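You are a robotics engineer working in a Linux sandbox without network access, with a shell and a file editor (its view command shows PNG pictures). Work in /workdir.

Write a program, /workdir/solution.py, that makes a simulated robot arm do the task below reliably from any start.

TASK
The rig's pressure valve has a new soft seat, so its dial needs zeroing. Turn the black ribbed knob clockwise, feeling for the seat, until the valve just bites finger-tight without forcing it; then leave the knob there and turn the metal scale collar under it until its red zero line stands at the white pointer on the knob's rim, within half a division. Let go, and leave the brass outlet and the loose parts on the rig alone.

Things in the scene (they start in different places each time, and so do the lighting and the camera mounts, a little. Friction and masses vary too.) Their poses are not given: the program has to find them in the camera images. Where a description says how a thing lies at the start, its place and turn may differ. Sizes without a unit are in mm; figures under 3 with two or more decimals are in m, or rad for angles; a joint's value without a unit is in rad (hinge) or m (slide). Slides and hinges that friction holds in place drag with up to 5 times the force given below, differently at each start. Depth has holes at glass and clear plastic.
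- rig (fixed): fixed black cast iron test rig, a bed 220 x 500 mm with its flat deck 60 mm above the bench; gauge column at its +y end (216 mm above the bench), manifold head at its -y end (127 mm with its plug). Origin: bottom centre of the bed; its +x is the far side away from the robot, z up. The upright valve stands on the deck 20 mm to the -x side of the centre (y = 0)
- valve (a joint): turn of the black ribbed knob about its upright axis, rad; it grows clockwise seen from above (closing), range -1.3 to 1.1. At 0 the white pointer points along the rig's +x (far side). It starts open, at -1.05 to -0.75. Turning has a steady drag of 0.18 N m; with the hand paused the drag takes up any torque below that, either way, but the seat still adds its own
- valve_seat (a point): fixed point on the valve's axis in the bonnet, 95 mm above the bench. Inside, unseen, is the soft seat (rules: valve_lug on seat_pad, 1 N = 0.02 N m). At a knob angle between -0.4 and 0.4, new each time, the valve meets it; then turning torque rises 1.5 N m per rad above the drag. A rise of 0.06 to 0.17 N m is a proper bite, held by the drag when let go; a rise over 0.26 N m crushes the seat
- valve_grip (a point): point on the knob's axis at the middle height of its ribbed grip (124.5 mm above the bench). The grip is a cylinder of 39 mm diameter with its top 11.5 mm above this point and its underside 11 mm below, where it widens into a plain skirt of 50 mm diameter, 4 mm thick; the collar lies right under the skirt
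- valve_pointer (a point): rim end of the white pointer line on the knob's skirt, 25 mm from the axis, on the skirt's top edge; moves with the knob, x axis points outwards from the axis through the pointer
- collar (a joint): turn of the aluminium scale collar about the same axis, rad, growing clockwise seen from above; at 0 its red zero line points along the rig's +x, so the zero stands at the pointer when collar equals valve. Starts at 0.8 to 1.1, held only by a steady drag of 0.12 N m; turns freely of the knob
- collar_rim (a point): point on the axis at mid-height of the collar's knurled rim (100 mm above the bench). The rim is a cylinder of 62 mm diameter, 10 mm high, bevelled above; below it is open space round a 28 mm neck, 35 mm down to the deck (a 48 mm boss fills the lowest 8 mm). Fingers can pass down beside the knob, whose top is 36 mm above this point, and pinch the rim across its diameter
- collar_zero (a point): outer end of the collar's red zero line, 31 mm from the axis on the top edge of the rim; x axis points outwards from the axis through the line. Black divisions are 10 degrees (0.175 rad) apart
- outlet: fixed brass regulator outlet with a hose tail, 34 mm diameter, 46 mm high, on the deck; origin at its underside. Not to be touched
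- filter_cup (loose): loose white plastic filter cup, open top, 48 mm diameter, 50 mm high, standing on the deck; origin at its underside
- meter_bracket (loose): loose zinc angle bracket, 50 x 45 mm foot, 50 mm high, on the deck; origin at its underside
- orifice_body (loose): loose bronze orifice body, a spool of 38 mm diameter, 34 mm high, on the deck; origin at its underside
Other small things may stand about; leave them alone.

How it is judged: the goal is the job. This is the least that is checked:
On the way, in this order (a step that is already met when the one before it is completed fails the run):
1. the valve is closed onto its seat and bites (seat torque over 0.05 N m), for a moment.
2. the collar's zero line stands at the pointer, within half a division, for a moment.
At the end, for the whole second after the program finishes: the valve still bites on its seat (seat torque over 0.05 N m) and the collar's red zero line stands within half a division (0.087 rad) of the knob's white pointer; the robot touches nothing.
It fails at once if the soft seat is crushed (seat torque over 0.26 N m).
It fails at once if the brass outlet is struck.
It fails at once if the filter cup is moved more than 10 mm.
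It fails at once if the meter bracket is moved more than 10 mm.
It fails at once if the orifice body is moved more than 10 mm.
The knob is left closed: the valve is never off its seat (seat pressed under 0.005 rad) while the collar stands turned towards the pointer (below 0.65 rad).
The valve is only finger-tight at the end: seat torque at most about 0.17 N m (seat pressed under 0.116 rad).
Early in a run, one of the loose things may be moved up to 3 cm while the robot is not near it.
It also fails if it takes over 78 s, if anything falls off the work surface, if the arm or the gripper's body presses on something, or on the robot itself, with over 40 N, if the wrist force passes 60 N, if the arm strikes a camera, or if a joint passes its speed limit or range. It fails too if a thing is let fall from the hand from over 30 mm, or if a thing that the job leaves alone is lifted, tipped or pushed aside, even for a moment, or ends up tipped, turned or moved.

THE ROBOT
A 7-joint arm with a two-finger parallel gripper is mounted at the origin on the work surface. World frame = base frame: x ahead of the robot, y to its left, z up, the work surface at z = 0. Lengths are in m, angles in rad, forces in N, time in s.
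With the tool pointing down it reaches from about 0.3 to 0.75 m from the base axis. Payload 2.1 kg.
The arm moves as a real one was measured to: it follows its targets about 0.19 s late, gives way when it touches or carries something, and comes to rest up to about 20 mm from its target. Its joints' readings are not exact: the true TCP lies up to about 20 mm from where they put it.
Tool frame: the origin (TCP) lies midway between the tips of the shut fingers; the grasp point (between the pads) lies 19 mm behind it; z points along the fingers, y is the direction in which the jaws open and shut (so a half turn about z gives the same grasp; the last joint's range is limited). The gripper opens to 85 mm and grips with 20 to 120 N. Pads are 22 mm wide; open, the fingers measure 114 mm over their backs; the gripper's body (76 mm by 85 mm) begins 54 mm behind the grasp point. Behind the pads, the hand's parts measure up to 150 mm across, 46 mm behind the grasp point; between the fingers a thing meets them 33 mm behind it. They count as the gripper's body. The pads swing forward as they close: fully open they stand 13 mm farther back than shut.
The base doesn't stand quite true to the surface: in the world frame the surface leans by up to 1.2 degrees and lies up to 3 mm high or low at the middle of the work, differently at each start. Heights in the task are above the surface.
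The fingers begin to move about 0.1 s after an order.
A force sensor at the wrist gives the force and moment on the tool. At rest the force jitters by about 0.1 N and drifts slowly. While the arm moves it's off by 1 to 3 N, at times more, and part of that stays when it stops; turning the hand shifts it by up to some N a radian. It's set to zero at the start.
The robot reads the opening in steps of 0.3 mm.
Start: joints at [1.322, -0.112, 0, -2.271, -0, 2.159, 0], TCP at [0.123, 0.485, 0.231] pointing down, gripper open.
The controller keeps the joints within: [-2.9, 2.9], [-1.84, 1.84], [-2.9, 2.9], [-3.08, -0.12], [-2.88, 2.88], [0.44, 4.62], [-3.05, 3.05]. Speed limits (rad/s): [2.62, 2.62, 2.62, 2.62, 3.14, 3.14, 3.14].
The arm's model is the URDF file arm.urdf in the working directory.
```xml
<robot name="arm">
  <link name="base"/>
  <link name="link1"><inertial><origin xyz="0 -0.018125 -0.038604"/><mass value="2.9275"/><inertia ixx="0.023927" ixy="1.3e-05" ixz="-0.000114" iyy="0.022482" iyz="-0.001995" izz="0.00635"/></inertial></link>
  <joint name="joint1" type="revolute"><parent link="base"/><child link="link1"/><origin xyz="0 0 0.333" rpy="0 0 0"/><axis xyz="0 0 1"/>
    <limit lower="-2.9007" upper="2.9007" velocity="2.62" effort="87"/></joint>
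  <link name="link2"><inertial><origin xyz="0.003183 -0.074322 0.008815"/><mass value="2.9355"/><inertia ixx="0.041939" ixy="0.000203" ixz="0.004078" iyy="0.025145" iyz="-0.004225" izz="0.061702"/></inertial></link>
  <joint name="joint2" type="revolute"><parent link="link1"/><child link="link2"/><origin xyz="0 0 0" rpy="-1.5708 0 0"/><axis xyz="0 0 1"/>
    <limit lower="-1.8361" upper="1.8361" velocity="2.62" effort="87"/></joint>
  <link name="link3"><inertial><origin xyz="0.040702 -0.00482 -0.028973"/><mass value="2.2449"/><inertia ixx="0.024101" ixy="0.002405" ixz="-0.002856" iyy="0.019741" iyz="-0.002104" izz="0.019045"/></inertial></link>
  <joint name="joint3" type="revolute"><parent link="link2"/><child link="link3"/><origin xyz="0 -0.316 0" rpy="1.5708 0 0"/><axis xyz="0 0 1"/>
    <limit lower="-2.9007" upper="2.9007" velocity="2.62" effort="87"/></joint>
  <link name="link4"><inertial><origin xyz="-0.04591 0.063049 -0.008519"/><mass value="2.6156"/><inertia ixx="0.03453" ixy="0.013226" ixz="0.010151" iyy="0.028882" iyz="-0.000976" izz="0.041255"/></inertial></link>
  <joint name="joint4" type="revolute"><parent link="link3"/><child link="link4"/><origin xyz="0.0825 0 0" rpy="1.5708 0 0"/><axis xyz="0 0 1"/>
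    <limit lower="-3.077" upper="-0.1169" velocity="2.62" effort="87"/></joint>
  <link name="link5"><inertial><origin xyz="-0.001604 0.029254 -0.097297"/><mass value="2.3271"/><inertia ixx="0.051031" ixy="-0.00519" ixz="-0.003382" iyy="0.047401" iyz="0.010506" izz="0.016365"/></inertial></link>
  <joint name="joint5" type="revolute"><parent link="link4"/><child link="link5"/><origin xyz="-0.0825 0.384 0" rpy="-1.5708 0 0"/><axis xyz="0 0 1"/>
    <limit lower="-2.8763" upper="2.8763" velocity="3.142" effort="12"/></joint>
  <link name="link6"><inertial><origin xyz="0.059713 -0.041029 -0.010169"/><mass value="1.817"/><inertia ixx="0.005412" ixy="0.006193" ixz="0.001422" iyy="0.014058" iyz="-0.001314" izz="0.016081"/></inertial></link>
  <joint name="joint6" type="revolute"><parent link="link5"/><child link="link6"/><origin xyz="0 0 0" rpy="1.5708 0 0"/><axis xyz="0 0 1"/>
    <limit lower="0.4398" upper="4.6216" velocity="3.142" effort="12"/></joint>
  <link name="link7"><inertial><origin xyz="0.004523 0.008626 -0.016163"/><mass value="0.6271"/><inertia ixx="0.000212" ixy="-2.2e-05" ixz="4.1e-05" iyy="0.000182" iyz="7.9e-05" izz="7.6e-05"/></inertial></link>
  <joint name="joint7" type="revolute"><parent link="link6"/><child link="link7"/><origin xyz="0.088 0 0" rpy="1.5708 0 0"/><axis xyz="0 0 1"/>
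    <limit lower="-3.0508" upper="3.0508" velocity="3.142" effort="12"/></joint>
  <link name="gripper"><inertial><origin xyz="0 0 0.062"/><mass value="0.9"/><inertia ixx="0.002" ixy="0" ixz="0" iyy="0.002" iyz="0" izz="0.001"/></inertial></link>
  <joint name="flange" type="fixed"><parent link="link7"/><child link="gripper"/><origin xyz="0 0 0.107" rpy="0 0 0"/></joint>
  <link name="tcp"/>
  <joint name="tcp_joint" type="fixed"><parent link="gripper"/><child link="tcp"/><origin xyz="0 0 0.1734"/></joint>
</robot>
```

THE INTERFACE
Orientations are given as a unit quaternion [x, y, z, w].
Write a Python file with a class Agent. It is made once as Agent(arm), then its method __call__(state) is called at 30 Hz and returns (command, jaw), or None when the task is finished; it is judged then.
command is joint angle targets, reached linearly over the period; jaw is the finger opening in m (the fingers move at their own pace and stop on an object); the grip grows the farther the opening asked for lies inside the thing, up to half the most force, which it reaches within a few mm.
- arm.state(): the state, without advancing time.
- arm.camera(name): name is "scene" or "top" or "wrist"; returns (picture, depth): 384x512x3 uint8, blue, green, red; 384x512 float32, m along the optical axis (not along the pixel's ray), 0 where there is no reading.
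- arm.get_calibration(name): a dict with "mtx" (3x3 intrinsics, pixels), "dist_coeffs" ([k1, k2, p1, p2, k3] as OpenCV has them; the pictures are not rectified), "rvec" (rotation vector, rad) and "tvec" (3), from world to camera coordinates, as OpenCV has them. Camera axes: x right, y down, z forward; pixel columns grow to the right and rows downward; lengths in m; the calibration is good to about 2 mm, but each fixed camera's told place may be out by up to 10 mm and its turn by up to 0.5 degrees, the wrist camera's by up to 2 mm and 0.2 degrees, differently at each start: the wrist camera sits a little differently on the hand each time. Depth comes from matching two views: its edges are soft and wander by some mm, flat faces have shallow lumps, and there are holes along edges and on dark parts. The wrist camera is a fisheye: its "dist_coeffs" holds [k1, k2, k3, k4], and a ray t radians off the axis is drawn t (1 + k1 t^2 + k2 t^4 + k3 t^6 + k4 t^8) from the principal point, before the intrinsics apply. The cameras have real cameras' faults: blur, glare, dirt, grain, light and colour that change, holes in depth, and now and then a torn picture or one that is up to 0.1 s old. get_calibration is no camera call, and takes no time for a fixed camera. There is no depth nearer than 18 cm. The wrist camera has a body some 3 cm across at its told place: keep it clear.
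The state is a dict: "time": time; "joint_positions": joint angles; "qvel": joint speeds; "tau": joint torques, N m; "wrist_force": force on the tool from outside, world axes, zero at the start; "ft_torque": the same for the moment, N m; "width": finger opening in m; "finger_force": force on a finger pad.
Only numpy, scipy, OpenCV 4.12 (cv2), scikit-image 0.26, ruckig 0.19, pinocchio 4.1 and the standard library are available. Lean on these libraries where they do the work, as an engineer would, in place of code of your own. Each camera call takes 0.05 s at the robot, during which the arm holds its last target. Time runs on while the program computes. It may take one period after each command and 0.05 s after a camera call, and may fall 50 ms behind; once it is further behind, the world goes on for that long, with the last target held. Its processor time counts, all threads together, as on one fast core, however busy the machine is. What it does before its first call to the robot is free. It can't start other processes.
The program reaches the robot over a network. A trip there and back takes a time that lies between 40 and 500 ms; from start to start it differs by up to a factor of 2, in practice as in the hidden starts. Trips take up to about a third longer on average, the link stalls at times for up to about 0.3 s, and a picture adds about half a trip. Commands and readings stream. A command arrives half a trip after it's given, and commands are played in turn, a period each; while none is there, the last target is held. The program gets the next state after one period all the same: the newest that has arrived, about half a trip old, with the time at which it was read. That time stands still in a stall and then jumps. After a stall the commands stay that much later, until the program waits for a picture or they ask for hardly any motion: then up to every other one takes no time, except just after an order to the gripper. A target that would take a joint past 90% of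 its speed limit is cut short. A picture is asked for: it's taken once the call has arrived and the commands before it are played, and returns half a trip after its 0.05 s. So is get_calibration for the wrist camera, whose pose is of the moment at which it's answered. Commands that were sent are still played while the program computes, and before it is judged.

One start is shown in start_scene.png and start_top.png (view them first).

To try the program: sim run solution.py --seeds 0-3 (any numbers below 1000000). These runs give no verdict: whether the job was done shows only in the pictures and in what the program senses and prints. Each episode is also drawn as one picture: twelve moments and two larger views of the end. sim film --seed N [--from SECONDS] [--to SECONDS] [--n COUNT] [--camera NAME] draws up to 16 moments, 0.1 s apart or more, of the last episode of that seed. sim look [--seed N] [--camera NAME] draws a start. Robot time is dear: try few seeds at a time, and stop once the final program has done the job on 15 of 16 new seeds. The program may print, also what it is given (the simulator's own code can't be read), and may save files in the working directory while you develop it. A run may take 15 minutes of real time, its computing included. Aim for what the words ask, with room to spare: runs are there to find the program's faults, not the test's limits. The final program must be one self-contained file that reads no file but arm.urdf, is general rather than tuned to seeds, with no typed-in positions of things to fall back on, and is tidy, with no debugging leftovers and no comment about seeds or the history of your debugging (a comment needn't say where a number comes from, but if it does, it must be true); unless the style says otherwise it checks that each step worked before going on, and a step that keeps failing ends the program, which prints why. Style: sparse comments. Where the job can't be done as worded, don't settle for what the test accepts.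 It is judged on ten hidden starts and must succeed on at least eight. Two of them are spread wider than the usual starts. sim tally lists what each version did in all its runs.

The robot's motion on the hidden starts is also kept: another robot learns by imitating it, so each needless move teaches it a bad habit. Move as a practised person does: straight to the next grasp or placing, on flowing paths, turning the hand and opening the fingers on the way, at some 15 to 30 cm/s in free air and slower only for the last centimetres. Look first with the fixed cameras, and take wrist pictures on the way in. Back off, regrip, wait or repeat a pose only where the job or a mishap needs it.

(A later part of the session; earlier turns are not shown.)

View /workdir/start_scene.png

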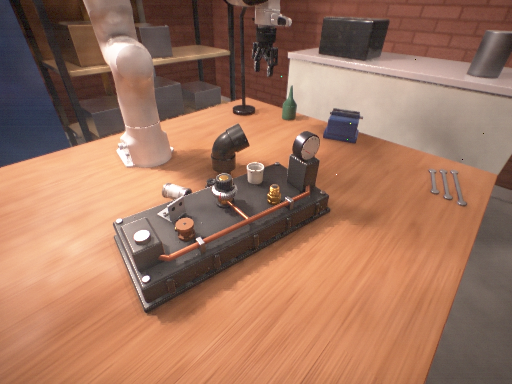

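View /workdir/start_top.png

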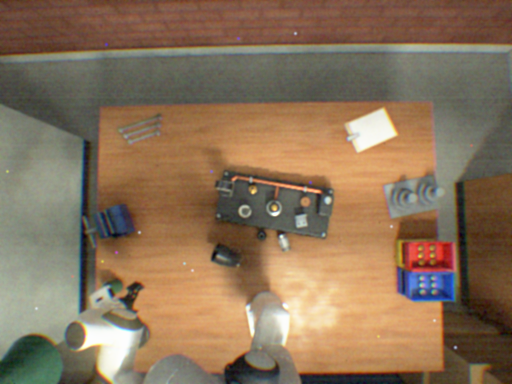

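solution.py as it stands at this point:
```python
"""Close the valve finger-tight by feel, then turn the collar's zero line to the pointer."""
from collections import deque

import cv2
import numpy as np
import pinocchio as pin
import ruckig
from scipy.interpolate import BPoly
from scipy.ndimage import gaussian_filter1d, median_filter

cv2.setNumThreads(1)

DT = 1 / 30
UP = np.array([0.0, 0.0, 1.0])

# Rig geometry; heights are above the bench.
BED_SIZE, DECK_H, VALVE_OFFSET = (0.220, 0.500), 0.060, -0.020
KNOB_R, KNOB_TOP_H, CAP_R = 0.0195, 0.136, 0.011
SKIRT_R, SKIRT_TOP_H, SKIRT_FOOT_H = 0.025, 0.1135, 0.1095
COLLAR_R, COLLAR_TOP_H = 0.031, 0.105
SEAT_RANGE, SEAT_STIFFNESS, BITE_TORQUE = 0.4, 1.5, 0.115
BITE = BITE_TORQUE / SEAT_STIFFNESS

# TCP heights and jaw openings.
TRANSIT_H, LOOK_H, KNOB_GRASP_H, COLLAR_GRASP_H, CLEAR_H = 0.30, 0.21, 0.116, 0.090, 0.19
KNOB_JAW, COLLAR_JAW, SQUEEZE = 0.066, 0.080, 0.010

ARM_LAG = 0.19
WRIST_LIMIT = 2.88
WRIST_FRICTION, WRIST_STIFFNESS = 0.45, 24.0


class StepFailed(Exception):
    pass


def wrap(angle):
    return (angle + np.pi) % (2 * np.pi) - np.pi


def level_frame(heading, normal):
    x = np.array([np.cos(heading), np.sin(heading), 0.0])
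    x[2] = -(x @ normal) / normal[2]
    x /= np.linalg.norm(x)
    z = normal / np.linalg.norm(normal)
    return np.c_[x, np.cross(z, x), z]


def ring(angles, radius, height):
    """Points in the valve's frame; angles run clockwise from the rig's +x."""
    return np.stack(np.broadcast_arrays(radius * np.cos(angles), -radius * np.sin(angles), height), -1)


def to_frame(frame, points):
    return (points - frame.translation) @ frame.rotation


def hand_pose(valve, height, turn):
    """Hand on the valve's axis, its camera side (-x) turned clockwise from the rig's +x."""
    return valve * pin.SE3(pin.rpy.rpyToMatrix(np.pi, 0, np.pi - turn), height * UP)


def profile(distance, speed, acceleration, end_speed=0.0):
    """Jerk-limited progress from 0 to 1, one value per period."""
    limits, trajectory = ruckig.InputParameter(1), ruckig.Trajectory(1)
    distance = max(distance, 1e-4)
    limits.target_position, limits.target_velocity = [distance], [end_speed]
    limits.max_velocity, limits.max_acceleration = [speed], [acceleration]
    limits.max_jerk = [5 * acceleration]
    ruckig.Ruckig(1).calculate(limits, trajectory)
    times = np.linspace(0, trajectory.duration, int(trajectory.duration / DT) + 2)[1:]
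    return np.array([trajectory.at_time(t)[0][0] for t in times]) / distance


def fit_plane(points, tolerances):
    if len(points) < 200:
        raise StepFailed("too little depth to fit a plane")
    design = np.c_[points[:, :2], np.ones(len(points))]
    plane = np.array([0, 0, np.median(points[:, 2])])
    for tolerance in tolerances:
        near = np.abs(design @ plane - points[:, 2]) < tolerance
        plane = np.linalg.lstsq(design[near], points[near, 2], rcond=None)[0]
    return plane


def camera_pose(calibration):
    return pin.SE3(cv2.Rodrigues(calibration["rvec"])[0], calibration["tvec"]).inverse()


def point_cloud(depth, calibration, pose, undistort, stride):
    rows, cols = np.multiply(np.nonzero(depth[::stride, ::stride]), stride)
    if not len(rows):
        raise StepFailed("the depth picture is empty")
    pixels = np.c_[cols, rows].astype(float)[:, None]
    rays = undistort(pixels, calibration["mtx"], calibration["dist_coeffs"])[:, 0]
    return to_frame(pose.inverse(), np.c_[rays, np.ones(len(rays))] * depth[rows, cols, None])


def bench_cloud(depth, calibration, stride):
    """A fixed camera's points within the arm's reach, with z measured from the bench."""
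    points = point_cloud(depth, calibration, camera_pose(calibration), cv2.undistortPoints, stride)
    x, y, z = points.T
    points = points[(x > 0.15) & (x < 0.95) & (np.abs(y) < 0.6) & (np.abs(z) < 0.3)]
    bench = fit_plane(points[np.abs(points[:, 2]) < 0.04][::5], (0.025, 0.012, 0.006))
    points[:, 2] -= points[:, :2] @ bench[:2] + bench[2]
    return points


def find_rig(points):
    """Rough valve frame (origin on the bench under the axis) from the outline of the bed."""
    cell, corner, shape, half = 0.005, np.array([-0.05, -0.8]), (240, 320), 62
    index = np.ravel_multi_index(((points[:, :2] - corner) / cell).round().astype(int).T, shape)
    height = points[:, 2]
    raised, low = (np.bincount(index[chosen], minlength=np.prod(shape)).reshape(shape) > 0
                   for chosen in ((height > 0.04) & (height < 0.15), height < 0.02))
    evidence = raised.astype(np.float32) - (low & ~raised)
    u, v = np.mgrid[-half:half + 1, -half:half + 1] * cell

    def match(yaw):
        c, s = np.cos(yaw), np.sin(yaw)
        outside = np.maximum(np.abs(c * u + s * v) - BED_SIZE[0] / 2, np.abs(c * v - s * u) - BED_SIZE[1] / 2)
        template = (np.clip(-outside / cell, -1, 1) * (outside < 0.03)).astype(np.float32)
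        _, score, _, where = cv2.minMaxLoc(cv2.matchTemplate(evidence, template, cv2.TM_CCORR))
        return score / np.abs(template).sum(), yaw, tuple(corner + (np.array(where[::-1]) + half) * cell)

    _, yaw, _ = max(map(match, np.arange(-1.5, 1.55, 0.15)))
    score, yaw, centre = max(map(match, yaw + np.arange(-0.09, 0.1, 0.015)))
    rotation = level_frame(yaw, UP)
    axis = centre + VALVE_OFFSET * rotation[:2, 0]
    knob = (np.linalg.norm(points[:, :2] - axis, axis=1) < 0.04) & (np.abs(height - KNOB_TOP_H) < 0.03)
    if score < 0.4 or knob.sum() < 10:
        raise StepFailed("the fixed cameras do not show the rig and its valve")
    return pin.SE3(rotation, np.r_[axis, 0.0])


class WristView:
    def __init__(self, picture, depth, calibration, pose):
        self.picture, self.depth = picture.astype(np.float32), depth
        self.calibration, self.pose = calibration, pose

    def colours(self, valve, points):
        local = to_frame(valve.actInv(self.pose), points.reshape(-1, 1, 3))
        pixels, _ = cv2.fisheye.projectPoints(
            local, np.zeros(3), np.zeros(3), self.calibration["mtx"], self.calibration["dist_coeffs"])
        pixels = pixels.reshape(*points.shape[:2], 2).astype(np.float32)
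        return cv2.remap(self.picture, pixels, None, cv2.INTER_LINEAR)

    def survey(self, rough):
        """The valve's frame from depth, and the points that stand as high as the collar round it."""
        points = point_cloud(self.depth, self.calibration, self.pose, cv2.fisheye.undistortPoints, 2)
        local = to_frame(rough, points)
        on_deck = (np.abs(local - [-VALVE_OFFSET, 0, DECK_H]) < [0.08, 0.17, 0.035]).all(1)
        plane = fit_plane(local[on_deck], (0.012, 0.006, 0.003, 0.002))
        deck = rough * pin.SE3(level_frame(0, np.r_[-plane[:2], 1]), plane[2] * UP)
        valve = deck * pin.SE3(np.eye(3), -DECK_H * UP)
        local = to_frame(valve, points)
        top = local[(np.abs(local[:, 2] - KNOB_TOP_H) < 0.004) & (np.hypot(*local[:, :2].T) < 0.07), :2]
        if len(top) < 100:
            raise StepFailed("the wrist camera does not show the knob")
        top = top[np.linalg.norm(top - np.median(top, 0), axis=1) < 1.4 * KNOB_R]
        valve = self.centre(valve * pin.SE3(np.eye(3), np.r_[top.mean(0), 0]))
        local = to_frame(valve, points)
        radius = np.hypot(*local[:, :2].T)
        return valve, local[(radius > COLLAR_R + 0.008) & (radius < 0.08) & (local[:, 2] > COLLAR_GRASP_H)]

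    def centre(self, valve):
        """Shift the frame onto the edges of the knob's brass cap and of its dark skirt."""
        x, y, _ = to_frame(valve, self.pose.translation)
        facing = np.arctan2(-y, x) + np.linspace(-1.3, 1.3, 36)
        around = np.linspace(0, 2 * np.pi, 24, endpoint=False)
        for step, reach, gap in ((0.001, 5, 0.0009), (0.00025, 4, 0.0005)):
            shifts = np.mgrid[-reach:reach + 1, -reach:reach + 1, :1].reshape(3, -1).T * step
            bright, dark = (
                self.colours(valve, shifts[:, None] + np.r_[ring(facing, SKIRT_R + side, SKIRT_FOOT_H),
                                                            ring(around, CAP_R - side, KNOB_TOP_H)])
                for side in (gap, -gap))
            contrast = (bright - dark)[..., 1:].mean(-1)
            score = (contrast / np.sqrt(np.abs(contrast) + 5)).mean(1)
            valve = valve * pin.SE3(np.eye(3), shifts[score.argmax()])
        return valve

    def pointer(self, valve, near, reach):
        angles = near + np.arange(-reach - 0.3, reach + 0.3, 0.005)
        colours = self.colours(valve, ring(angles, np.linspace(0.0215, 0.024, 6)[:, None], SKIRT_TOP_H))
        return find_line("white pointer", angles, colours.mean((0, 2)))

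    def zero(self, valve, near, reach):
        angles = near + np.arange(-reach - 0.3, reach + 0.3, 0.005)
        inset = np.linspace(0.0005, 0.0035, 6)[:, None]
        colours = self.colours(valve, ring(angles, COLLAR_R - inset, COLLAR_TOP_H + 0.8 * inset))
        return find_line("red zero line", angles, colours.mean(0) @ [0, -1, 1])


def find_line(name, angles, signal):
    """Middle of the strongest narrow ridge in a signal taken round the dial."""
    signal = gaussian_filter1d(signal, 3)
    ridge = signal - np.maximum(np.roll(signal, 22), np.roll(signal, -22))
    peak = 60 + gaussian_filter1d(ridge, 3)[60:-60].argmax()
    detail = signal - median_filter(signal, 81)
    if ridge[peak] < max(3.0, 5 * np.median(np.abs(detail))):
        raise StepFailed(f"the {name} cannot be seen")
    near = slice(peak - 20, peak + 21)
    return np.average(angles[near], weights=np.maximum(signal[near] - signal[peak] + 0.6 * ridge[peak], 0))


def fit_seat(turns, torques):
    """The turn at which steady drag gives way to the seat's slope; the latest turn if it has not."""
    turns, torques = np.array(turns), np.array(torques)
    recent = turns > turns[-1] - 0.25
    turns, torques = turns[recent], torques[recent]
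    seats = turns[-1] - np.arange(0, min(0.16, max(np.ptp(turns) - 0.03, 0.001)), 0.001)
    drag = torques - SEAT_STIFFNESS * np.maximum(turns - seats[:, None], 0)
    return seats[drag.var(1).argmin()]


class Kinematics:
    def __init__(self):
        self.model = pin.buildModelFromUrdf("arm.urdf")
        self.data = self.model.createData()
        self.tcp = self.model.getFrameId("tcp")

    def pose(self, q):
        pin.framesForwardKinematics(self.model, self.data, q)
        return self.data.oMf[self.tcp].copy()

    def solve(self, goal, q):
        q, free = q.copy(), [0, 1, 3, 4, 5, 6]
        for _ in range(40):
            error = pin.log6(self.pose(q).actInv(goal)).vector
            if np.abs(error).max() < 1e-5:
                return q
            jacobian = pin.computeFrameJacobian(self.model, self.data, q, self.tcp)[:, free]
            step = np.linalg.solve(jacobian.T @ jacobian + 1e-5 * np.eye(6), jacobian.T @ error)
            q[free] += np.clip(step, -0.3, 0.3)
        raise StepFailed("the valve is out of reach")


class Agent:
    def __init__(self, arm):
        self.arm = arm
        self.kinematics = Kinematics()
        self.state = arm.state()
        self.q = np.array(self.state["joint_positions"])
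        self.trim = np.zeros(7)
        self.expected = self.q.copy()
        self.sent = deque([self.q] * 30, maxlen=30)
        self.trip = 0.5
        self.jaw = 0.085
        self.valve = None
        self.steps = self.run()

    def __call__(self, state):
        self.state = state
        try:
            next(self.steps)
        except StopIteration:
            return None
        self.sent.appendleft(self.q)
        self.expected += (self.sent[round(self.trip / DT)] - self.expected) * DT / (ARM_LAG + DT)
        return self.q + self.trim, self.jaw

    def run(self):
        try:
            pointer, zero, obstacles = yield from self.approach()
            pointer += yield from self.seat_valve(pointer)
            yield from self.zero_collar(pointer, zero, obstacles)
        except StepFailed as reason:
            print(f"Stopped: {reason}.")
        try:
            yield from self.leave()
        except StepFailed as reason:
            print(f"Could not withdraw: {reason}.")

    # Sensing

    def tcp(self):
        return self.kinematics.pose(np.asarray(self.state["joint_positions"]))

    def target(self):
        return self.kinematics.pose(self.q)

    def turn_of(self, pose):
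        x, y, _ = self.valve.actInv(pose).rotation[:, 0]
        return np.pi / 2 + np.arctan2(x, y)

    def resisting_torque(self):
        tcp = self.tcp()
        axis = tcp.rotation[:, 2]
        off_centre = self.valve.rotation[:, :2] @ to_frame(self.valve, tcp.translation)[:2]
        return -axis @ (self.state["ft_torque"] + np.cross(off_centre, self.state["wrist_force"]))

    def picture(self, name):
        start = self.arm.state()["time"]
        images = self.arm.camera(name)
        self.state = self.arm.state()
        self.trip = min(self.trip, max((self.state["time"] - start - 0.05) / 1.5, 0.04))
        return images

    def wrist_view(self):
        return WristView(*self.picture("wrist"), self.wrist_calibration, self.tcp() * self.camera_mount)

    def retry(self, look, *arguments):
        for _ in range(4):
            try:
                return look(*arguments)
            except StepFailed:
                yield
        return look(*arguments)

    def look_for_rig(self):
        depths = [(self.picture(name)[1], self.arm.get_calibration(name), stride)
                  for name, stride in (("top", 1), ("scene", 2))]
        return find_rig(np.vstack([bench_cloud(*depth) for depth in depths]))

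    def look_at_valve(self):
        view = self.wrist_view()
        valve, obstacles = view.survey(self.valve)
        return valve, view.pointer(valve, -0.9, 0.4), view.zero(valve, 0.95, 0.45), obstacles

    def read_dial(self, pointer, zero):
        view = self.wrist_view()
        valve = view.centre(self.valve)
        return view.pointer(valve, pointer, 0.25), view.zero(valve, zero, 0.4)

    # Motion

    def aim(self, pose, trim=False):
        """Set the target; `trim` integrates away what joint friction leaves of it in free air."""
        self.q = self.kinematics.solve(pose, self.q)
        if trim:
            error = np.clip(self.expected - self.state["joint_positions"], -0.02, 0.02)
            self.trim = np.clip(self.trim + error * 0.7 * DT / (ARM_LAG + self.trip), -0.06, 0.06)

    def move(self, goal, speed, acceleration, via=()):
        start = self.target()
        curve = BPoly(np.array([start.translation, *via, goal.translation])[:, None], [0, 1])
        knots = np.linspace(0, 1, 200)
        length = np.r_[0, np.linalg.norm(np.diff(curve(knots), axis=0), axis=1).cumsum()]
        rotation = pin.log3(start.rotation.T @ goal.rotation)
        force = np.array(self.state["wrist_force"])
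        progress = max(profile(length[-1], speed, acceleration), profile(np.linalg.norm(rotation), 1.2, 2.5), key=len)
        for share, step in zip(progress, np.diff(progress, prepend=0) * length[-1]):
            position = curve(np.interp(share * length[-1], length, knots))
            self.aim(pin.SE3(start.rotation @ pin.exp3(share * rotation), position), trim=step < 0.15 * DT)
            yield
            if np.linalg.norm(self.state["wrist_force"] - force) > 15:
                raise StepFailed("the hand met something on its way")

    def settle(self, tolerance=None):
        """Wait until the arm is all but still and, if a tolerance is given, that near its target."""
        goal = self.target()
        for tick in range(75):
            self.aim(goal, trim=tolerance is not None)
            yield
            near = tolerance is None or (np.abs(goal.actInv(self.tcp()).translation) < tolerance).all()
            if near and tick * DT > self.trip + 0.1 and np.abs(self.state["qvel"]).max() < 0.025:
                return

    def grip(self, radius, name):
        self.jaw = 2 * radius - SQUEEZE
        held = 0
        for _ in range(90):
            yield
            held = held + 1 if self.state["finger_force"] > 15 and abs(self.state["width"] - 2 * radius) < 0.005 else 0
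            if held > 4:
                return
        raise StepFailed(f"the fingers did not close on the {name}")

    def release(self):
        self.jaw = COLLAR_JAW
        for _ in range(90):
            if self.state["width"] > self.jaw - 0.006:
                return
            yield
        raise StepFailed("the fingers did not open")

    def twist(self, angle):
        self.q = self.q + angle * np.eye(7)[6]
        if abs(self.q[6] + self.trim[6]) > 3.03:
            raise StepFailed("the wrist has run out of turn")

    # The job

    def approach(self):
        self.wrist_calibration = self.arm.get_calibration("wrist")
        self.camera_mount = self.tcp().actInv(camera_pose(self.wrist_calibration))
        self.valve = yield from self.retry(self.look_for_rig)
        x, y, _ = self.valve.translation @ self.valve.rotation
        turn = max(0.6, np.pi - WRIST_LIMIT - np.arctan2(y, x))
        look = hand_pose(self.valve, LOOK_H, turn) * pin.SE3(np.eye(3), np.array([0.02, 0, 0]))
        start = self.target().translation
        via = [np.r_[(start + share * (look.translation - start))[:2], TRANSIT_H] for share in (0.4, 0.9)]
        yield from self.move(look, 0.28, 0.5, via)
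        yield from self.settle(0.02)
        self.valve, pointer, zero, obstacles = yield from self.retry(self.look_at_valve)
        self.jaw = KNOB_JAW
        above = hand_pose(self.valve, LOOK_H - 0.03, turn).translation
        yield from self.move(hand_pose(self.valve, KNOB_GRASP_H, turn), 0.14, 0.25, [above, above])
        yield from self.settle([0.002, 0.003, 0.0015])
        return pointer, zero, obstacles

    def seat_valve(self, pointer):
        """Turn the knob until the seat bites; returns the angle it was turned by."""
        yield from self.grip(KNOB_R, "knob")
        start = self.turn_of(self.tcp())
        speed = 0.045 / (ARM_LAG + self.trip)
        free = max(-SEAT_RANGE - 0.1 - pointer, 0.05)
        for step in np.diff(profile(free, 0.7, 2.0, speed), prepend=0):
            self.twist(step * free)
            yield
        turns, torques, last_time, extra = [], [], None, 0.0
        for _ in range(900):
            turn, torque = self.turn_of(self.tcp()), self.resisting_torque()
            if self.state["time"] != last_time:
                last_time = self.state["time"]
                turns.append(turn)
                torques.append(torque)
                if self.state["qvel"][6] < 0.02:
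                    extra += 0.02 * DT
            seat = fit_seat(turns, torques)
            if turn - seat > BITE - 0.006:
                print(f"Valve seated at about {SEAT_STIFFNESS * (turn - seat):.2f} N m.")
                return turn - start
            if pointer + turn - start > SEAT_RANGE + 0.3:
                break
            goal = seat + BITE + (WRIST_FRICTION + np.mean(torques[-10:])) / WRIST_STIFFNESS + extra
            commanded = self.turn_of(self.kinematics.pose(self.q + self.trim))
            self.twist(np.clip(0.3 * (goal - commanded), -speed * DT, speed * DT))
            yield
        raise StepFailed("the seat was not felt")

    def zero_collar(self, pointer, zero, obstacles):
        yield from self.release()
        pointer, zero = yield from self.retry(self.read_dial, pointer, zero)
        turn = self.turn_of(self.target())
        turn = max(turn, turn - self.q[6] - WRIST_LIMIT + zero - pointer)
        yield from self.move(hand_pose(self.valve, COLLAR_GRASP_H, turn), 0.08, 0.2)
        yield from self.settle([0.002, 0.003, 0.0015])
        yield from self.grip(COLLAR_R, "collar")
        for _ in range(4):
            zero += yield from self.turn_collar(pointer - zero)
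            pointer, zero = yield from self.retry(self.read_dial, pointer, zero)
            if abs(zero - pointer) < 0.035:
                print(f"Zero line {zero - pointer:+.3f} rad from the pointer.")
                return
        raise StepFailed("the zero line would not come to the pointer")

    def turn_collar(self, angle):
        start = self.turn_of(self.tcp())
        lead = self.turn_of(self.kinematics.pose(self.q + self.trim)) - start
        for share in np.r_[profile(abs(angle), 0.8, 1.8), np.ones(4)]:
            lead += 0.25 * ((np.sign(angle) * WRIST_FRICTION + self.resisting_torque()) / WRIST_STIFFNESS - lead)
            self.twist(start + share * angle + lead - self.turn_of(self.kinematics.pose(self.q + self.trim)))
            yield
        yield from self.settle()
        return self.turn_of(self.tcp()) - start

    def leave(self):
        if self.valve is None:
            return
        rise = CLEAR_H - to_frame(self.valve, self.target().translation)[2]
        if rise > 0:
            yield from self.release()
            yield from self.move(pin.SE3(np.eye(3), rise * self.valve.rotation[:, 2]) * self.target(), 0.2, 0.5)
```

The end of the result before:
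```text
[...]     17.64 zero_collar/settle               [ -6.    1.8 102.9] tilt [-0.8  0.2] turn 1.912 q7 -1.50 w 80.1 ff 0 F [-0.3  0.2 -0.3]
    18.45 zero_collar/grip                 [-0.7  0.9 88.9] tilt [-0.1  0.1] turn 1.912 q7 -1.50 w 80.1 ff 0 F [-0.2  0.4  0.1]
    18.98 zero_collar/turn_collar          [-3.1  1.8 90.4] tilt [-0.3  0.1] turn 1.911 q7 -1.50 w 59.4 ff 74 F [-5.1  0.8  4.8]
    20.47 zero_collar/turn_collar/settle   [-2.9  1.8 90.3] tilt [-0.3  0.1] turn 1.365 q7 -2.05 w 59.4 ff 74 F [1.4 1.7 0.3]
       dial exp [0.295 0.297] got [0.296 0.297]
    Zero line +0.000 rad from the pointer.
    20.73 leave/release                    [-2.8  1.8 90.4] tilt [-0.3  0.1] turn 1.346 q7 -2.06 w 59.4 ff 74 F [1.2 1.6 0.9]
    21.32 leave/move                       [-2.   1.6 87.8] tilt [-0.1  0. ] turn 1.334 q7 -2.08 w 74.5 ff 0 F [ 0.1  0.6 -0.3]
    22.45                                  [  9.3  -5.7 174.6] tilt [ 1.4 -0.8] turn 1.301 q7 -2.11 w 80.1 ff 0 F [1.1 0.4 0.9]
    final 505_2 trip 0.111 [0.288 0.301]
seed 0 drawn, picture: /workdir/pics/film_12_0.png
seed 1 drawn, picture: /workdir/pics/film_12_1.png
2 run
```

```bash
cd /workdir; cat > pl.py <<'E'
from solution import *
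import pickle,glob,sys
COL=[(0,0,220),(0,160,0),(220,0,0),(0,160,200),(200,0,200),(160,160,0),(0,0,0)]
def plot(x,Y,title,w=640,h=300,yl=None,dots=False):
    Y=np.array(Y).reshape(len(x),-1);x=np.array(x);im=np.full((h,w,3),255,'u1')
    lo,hi=yl or (Y.min(),Y.max());X=(x-x.min())/np.ptp(x)*(w-60)+50
    for v in np.linspace(lo,hi,7):
        y=int(h-20-(v-lo)/(hi-lo)*(h-40));cv2.line(im,(50,y),(w,y),(220,)*3);cv2.putText(im,'%.3g'%v,(0,y),0,.38,(0,0,0))
    for v in np.linspace(x.min(),x.max(),9):
        u=int((v-x.min())/np.ptp(x)*(w-60)+50);cv2.line(im,(u,20),(u,h-20),(220,)*3);cv2.putText(im,'%.2f'%v,(u-20,h-5),0,.38,(0,0,0))
    for j,y in enumerate(Y.T):
        p=np.c_[X,np.clip(h-20-(y-lo)/(hi-lo)*(h-40),0,h)].astype('i4')
        if dots: [cv2.circle(im,tuple(map(int,a)),1,COL[j],-1) for a in p]
        else: cv2.polylines(im,[p],False,COL[j],1,cv2.LINE_AA)
    cv2.putText(im,title,(60,14),0,.5,(0,0,0));return im
if __name__=='__main__':
  k=Kinematics();out=[]
  for f in sorted(glob.glob('d/r_*'))[-int(sys.argv[1]):]:
    log,views=pickle.load(open(f,'rb'));t=[l['st']['time'] for l in log]
    V=pin.SE3(log[-1]['valve']);P=np.array([to_frame(V,k.pose(l['st']['joint_positions']).translation) for l in log])*1e3
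    P[:,2]=(P[:,2]-116)/3
    s=[l for l in log if l['ph']=='seat_valve']
    out+=[np.hstack([plot(t,P,f+' pos',yl=(-12,12)),plot(t,[l['trim'] for l in log],'trim'),plot(t,[l['exp']-l['st']['joint_positions'] for l in log],'err',yl=(-.03,.03))]),
      np.hstack([plot(t,[l['tq'] for l in log],'tq'),plot([l['turn'] for l in s][12:],[(l['tq'],-k.pose(l['st']['joint_positions']).rotation[:,2]@l['st']['ft_torque']) for l in s][12:],'tq/turn',dots=True),plot(t,[l['st']['wrist_force'] for l in log],'F')])]
  cv2.imwrite('a.png',np.vstack(out))
E
python pl.py 2
cat > vw.py <<'E'
from solution import *
import pickle,glob,sys
out=[]
for f in sorted(glob.glob('d/r_*'))[-int(sys.argv[1]):][:int(sys.argv[2]) if len(sys.argv)>2 else None]:
    log,views=pickle.load(open(f,'rb'));V=pin.SE3(log[-1]['valve']);row=[]
    for im,d,c,T,_ in views[:3]+views[3:][-2:]:
        v=WristView(im,d,c,pin.SE3(T));W=v.centre(V)
        pr=lambda p:cv2.fisheye.projectPoints(to_frame(W.actInv(v.pose),p.reshape(-1,1,3)),np.zeros(3),np.zeros(3),c['mtx'],c['dist_coeffs'])[0][:,0]
        o=pr(ring(0,0,.11))[0].astype(int)-95
        z=cv2.resize(cv2.getRectSubPix(im,(191,191),tuple(map(float,o+95))),None,fx=2,fy=2,interpolation=cv2.INTER_CUBIC)
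        a=np.linspace(0,6.28,25)
        for p in pr(np.r_[ring(a,CAP_R,KNOB_TOP_H),ring(a,SKIRT_R,SKIRT_FOOT_H),ring(a,COLLAR_R,COLLAR_TOP_H)]): cv2.circle(z,tuple(map(int,(p-o+.5)*2)),1,(0,255,0),-1)
        cv2.putText(z,f[9:-4]+str((V.actInv(W).translation[:2]*1e3).round(1)),(2,12),0,.45,(255,255,0))
        row.append(z)
    out.append(np.hstack(row+[z*0]*(5-len(row))))
cv2.imwrite('b.png',np.vstack(out))
E
python vw.py 2
```

View /workdir/a.png

View /workdir/b.png

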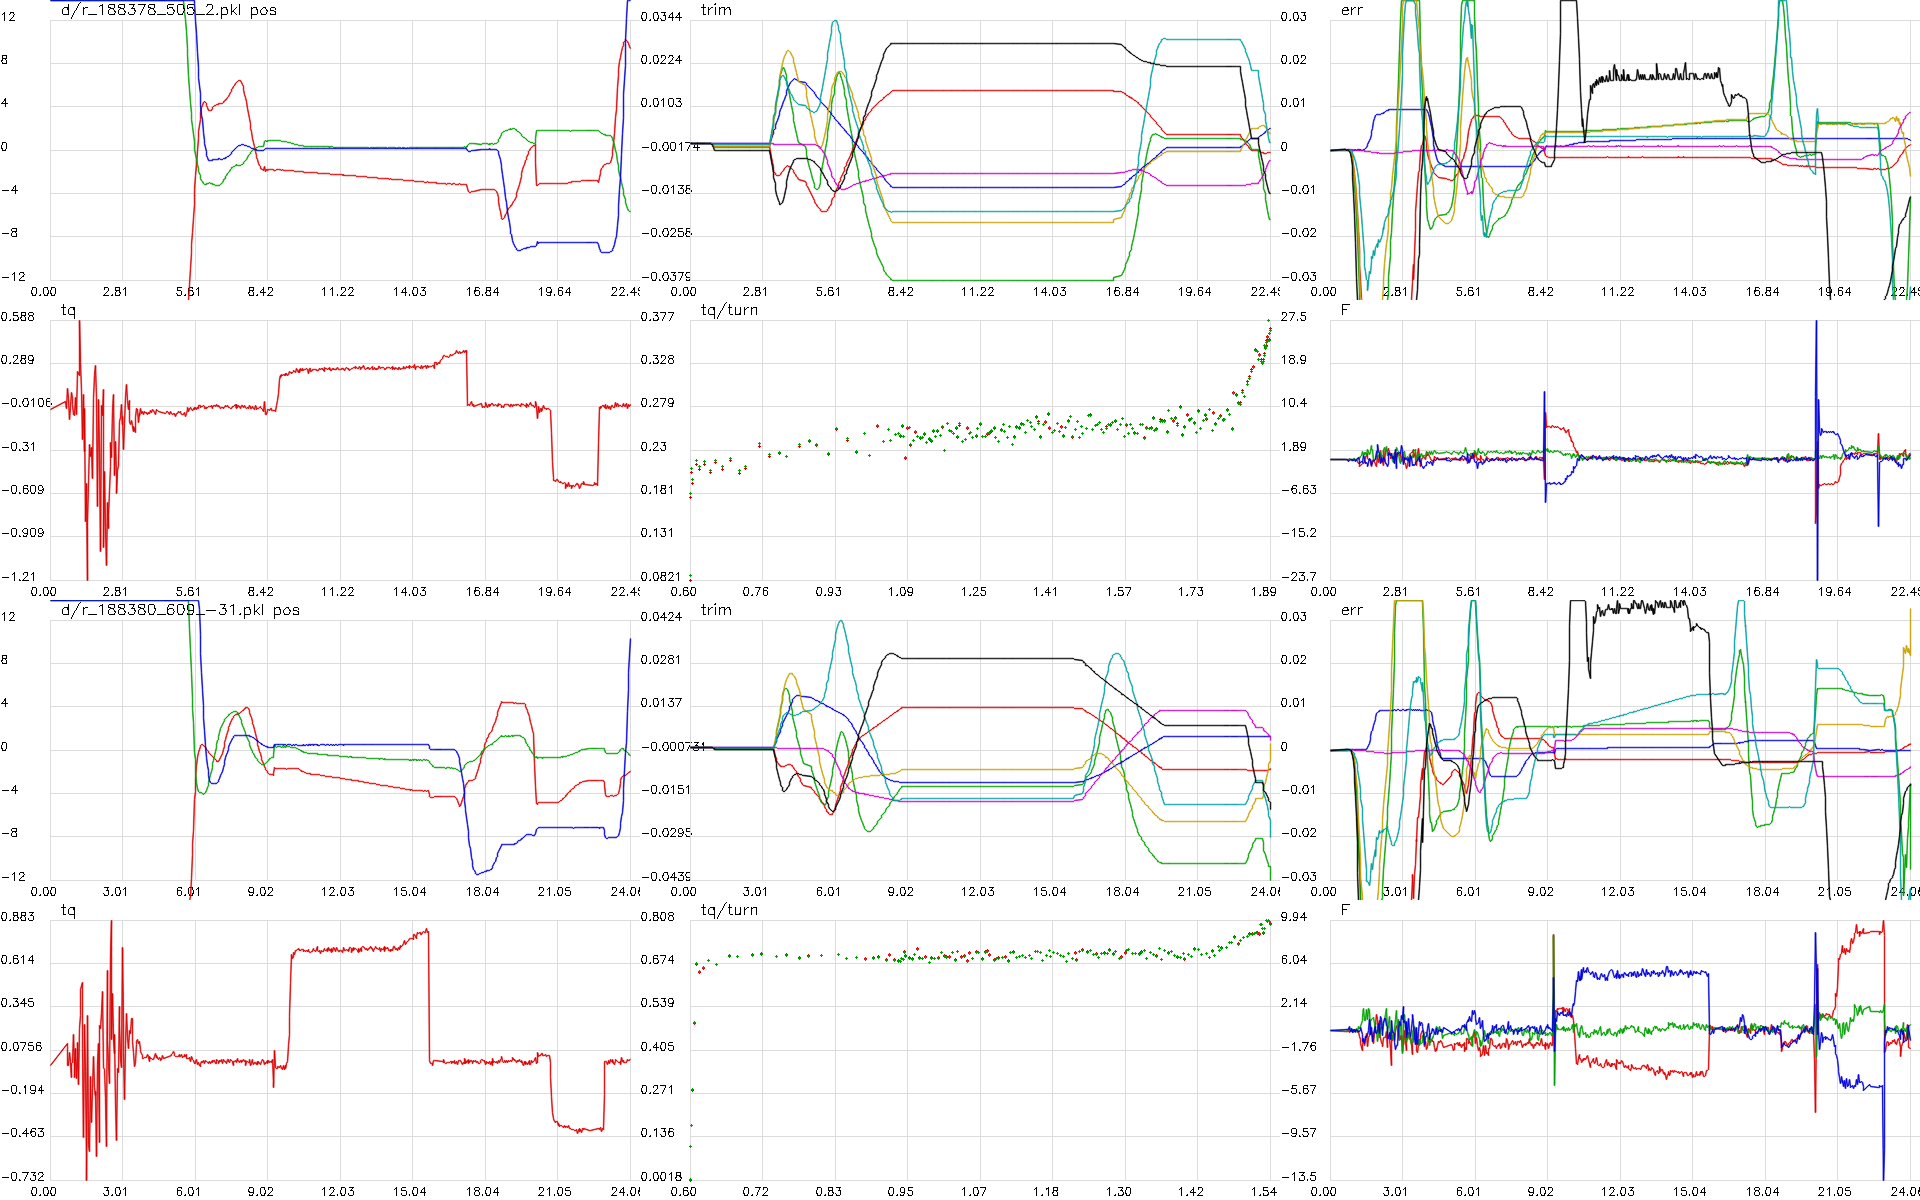

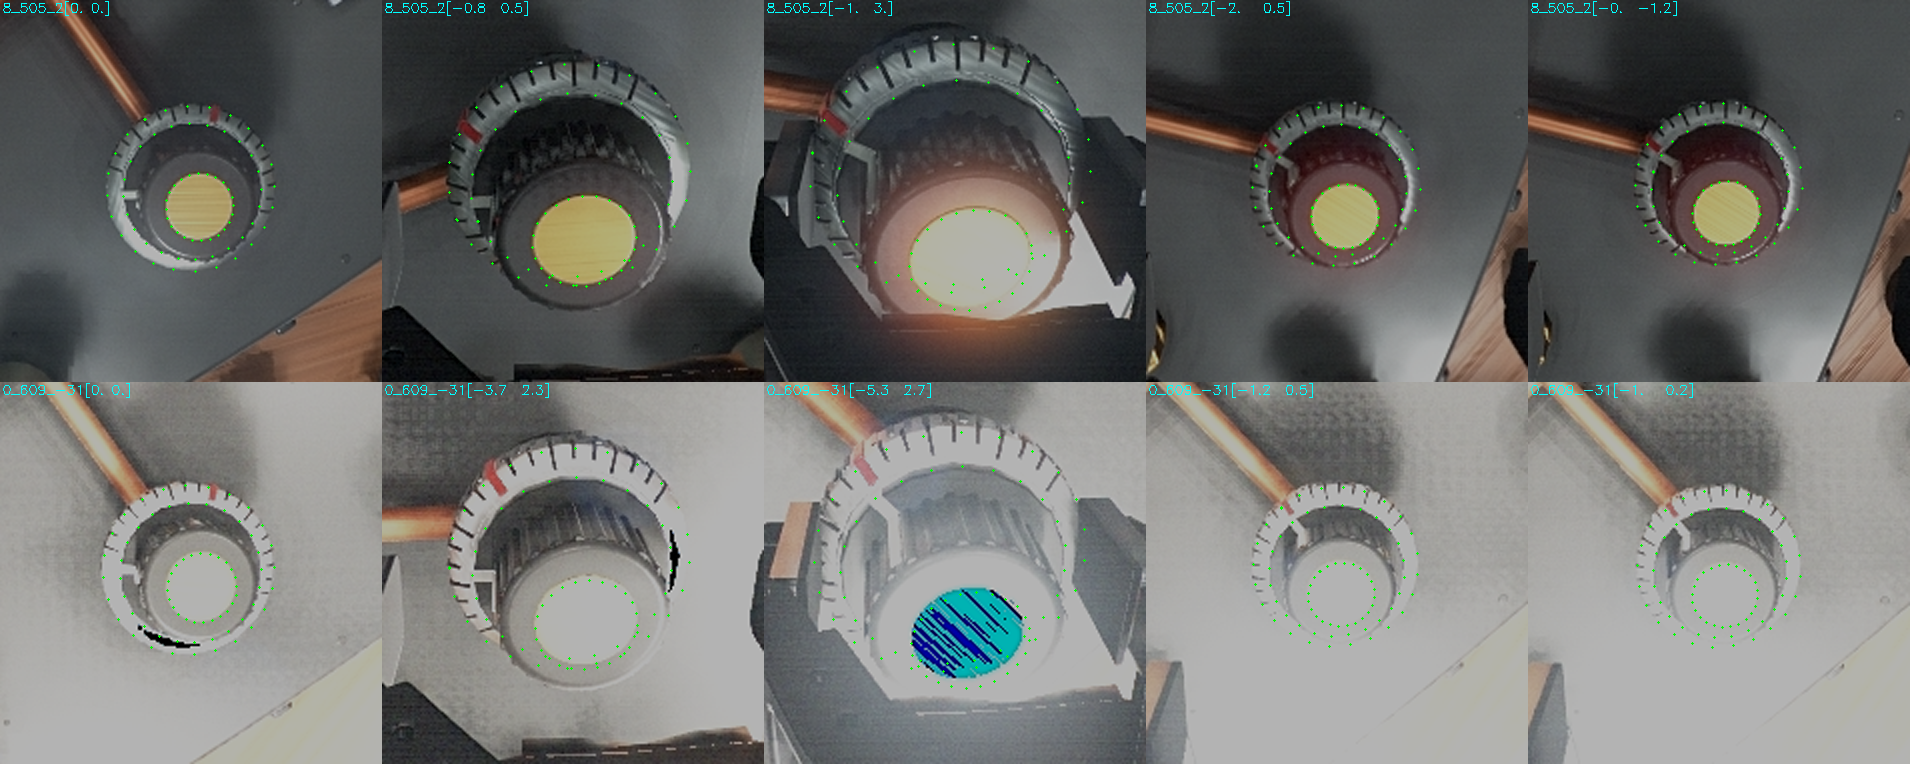

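```bash
cd /workdir; cat > id.py <<'E'
from pl import *
np.set_printoptions(precision=3,suppress=True,linewidth=170)
k=Kinematics();runs=[]
for f in sorted(glob.glob('d/p2*')): runs.append([(s,q,True) for s,q in pickle.load(open(f,'rb'))[0]])
for f in sorted(glob.glob('d/r_*')): runs.append([(l['st'],l['q']+l['trim'],l['st']['finger_force']==0) for l in pickle.load(open(f,'rb'))[0]])
D=[]
for r in runs:
    t=np.array([s['time'] for s,_,_ in r]);g=lambda n:np.array([s[n] for s,_,_ in r])
    D.append((t,g('joint_positions'),g('qvel'),g('tau'),np.array([q for _,q,_ in r]),np.array([q for _,_,q in r])))
def rows(d,delay,fr):
    t,q,v,tau,qc,free=d;n=np.arange(len(t));ts=n*DT+median_filter(t-n*DT,15,mode='nearest')
    c=np.array([np.interp(t-delay,ts,x) for x in qc.T]).T;A=[];b=[]
    for i in range(5,len(t)):
        if np.abs(np.diff(t[max(i-10,0):i+3])-DT).max()>.04: continue
        J=pin.computeFrameJacobian(k.model,k.data,q[i],k.model.getFrameId(fr),pin.LOCAL_WORLD_ALIGNED);e=c[i]-q[i]
        P,R=J[:3].T@J[:3],J[3:].T@J[3:]
        A.append(np.c_[np.diag(e),P@e,R@e,-np.diag(v[i]),-P@v[i],-R@v[i]]);b.append(tau[i]-pin.computeGeneralizedGravity(k.model,k.data,q[i]))
        if np.abs(v[i]).max()>.25: A.pop();b.pop()
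    A=np.array(A);b=np.array(b);return (A-A.mean(0)).reshape(-1,18),(b-b.mean(0)).ravel()
for fr in ('gripper','tcp'):
    ds=np.arange(.04,.22,.02);R=[[rows(d,x,fr) for x in ds] for d in D];sel=[4]*len(D)
    for it in range(4):
        A=np.vstack([r[s][0] for r,s in zip(R,sel)]);b=np.hstack([r[s][1] for r,s in zip(R,sel)])
        w=np.tile([1,1,1,1,3,3,3],len(b)//7)
        x=np.linalg.lstsq(A*w[:,None],b*w,rcond=None)[0];sel=[np.argmin([np.std(a@x-c) for a,c in r]) for r in R]
    print(fr,x[:9],x[9:],(A@x-b).reshape(-1,7).std(0),ds[sel])
out=[]
for j in range(7):
    X=[];Y=[]
    for t,q,v,tau,qc,free in D:
        y=np.array([tau[i]-pin.computeGeneralizedGravity(k.model,k.data,q[i]) for i in range(len(t))])[:,j]
        X+=list(v[free,j]);Y+=list((y-y[:4].mean())[free])
    out.append(plot(np.clip(X,-.3,.3),Y,str(j+1),w=480,dots=True))
for f in sorted(glob.glob('d/r_*')):
    log,views=pickle.load(open(f,'rb'));V=pin.SE3(log[-1]['valve'])
    i=[i for i,l in enumerate(log) if l['ph']=='seat_valve'][-1];s=log[i-70:i+15]
    out+=[plot([l['turn'] for l in s],[l['tq'] for l in s],'tq',w=480,dots=True,yl=(s[0]['tq']-.03,s[0]['tq']+.15)),plot([l['st']['time'] for l in s],[(l['st']['joint_positions'][6],l['q'][6]+l['trim'][6]) for l in s],'q7',w=480)]
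    for im,d,c,T,_ in views:
        p=to_frame(V,point_cloud(d,c,pin.SE3(T),cv2.fisheye.undistortPoints,2));print(fit_plane(p[(np.abs(p-[.02,0,.06])<[.08,.17,.02]).all(1)],(.01,.004,.002))*1e3)
out.insert(7,out[0]*0)
cv2.imwrite('a.png',np.vstack([np.hstack(out[i:i+4]) for i in (0,4,8)]))
E
python id.py
```

View /workdir/a.png

```text
gripper [ 40.014  27.696  40.015  30.676  36.794  24.11    6.962 297.589  13.538] [ 8.484  7.205  0.413  6.099  1.701  2.641  0.582 34.011  2.031] [0.197 0.237 0.137 0.163 0.051 0.088 0.096] [0.2  0.18 0.2  0.2  0.2  0.2 ]
tcp [ 54.863  49.494  32.632  24.492  36.06   17.232   8.422 161.397  11.537] [10.629 10.348 -1.993  2.329  1.166  2.017  0.84  13.803  1.652] [0.182 0.257 0.188 0.257 0.068 0.09  0.1  ] [0.2  0.18 0.2  0.2  0.2  0.2 ]
[-0.082 -0.13  60.005]
[ 1.809  2.357 59.207]
[ 1.09   5.661 59.163]
[ 0.505 -0.46  64.044]
[-0.065 -0.128 59.275]
[-0.085  0.043 60.006]
[-0.219 -0.178 58.677]
[-4.541  2.591 58.562]
[-0.52  -2.376 60.304]
[-0.337 -2.274 59.719]
```

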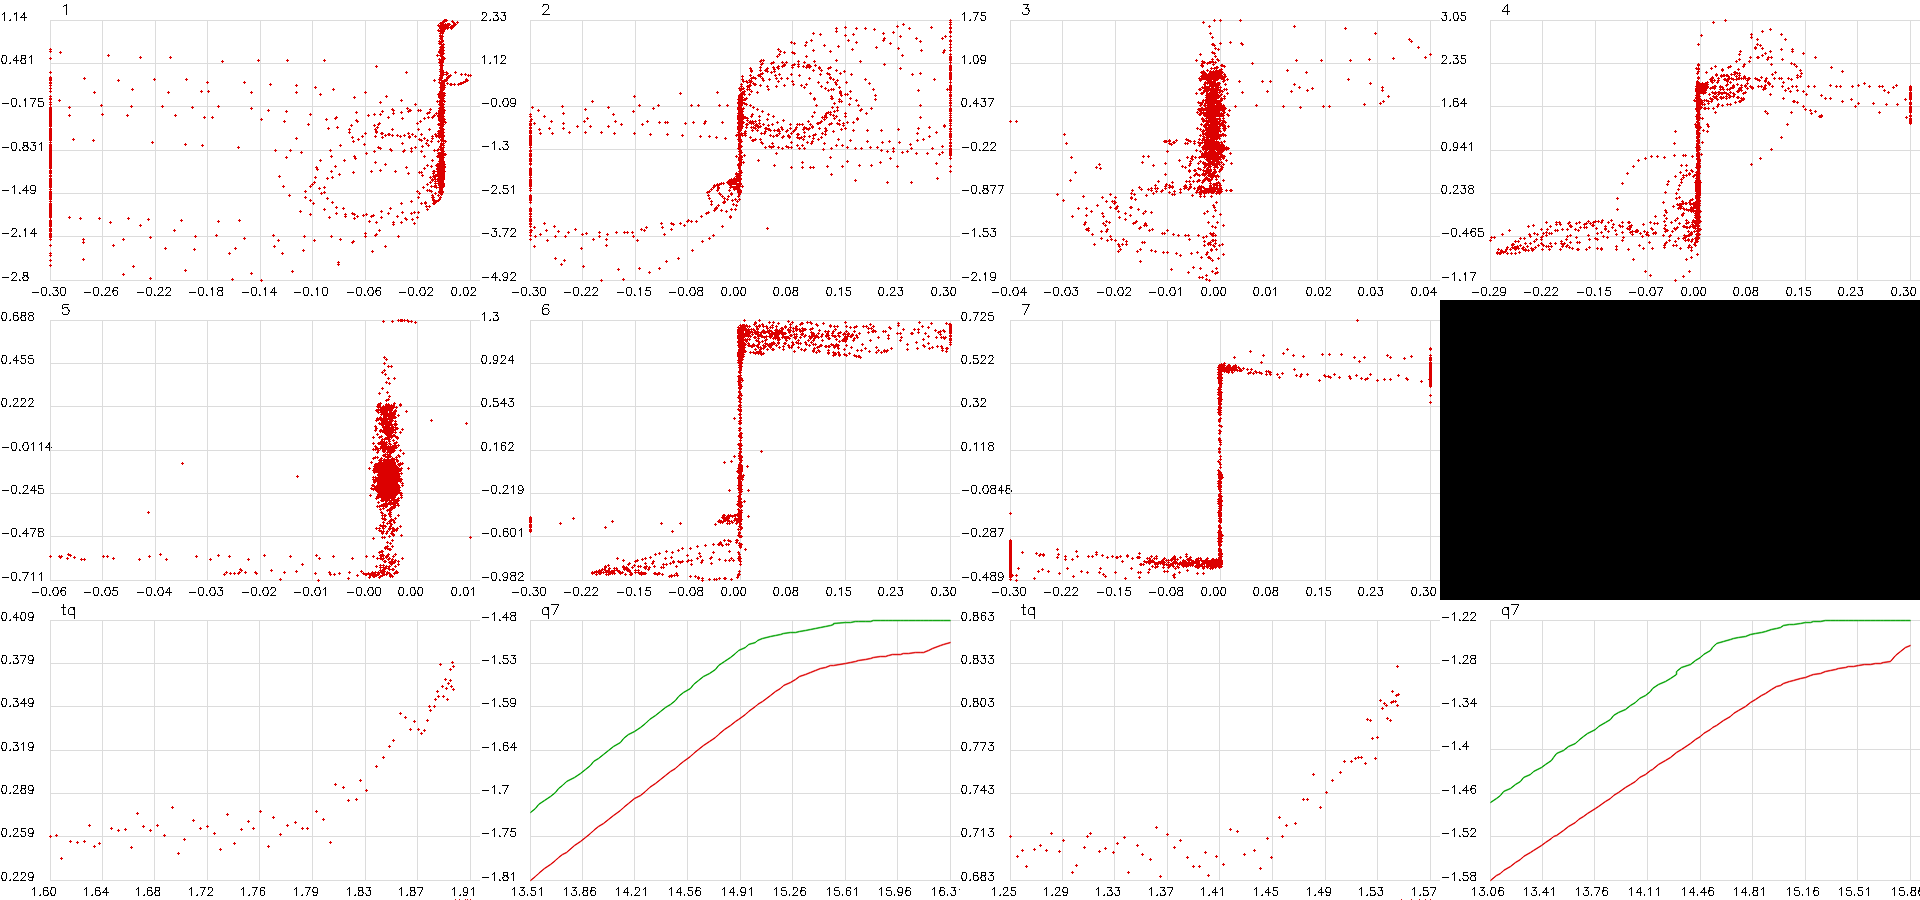

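```bash
cd /workdir; sed -n '1,/D.append/p' id.py > id2.py; cat >> id2.py <<'E'
from scipy.signal import lfilter,savgol_filter
G=k.model.getFrameId('gripper')
pre=[]
for t,q,v,tau,qc,free in D:
    J=np.array([pin.computeFrameJacobian(k.model,k.data,x,G,pin.LOCAL_WORLD_ALIGNED) for x in q])
    g=np.array([pin.computeGeneralizedGravity(k.model,k.data,x).copy() for x in q])
    pre.append((J,np.einsum('nij,nik->njk',J[:,:3],J[:,:3]),np.einsum('nij,nik->njk',J[:,3:],J[:,3:]),g))
mv=lambda A,x:np.einsum('nij,nj->ni',A,x)
# static stiffness from near-still samples
A=[];b=[]
for (t,q,v,tau,qc,free),(J,P,R,g) in zip(D,pre):
    c=np.roll(qc,5,0);ok=(np.abs(v).max(1)<.02)&(np.abs(np.roll(qc,8,0)-np.roll(qc,2,0)).max(1)<.006);e=c-q
    y=tau-g+v*[4,6,5,5,3,2,1]+mv(37*P+2*R,v)
    a=np.concatenate([e[:,:,None]*np.eye(7),mv(P,e)[...,None],mv(R,e)[...,None]],2)[ok];y=y[ok]
    A.append((a-a.mean(0)).reshape(-1,9));b.append((y-y.mean(0)).ravel())
A=np.vstack(A);b=np.hstack(b);x=np.linalg.lstsq(A,b,rcond=None)[0];print(x,(A@x-b).reshape(-1,7).std(0))
for (t,q,v,tau,qc,free),(J,P,R,g) in zip(D,pre):
    c=np.roll(qc,5,0);ok=(np.abs(v).max(1)<.02)&(np.abs(np.roll(qc,8,0)-np.roll(qc,2,0)).max(1)<.006);e=c-q
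    Ke=e*[40,30,50,25,35,25,10]+mv(400*P+15*R,e)
    r=(tau-g-Ke+v*[4,6,5,5,3,2,1]+mv(37*P+2*R,v))[ok];bias=np.median(r,0)
    a=savgol_filter(v,7,2,deriv=1,delta=DT,axis=0)
    y=tau-bias-np.array([pin.rnea(k.model,k.data,*z).copy() for z in zip(q,v,a)])
    slow=free&(np.abs(a).max(1)<.4)&(t>3.3)
    f=lambda sg:np.array([np.median(y[m,j]) if (m:=slow&(sg*v[:,j]>.005)).sum()>2 else np.nan for j in range(7)])
    print('res',r.std(0),'\n +',f(1),'\n -',f(-1),'\n Jz',J[len(t)//2,2])
E
python id2.py
```

```text
[-0.745  5.965 28.023  7.865 40.789  0.014  0.106 -0.463  2.493] [0.353 0.648 0.184 0.739 0.136 0.344 0.35 ]
res [27.022  2.288 19.503  4.122  1.599  0.165  2.075] 
 + [   nan -0.278    nan  1.974    nan  1.208  0.47 ] 
 - [-0.906    nan    nan -0.035    nan    nan -0.41 ] 
 Jz [ 0.    -0.439  0.001  0.429  0.     0.086 -0.   ]
res [26.534  2.96  18.937  2.895  1.929  0.355  3.056] 
 + [   nan -0.428    nan  1.985    nan  1.24   0.471] 
 - [-0.899    nan    nan  0.083    nan    nan -0.413] 
 Jz [ 0.    -0.48   0.001  0.431  0.     0.085 -0.   ]
res [31.571  3.938 22.967  0.565  1.378  0.76   1.048] 
 + [   nan -0.618    nan  1.99     nan  1.198  0.498] 
 - [-0.812    nan    nan  0.029    nan    nan -0.406] 
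 Jz [-0.    -0.58  -0.001  0.444 -0.     0.085  0.   ]
res [29.12   3.975 21.226  0.934  1.16   0.791  0.651] 
 + [   nan -0.607    nan  1.971    nan  1.165  0.469] 
 - [-0.857    nan    nan  0.005    nan    nan -0.407] 
 Jz [-0.    -0.59  -0.001  0.445 -0.     0.085  0.   ]
res [0.049 0.05  0.047 0.063 0.017 0.033 0.018] 
 + [ 0.595 -0.368  0.782  1.889    nan  1.089  0.507] 
 - [-0.958 -2.743 -0.626  0.015 -0.568 -0.408 -0.405] 
 Jz [ 0.    -0.499 -0.     0.4   -0.     0.089  0.   ]
res [0.077 0.143 0.077 0.104 0.033 0.095 0.028] 
 + [ 0.562 -0.579  0.756  1.967  0.16   1.006  0.5  ] 
 - [-0.936 -3.022 -0.659 -0.017 -0.65  -0.489 -0.412] 
 Jz [-0.    -0.598 -0.     0.427 -0.     0.091  0.   ]
```

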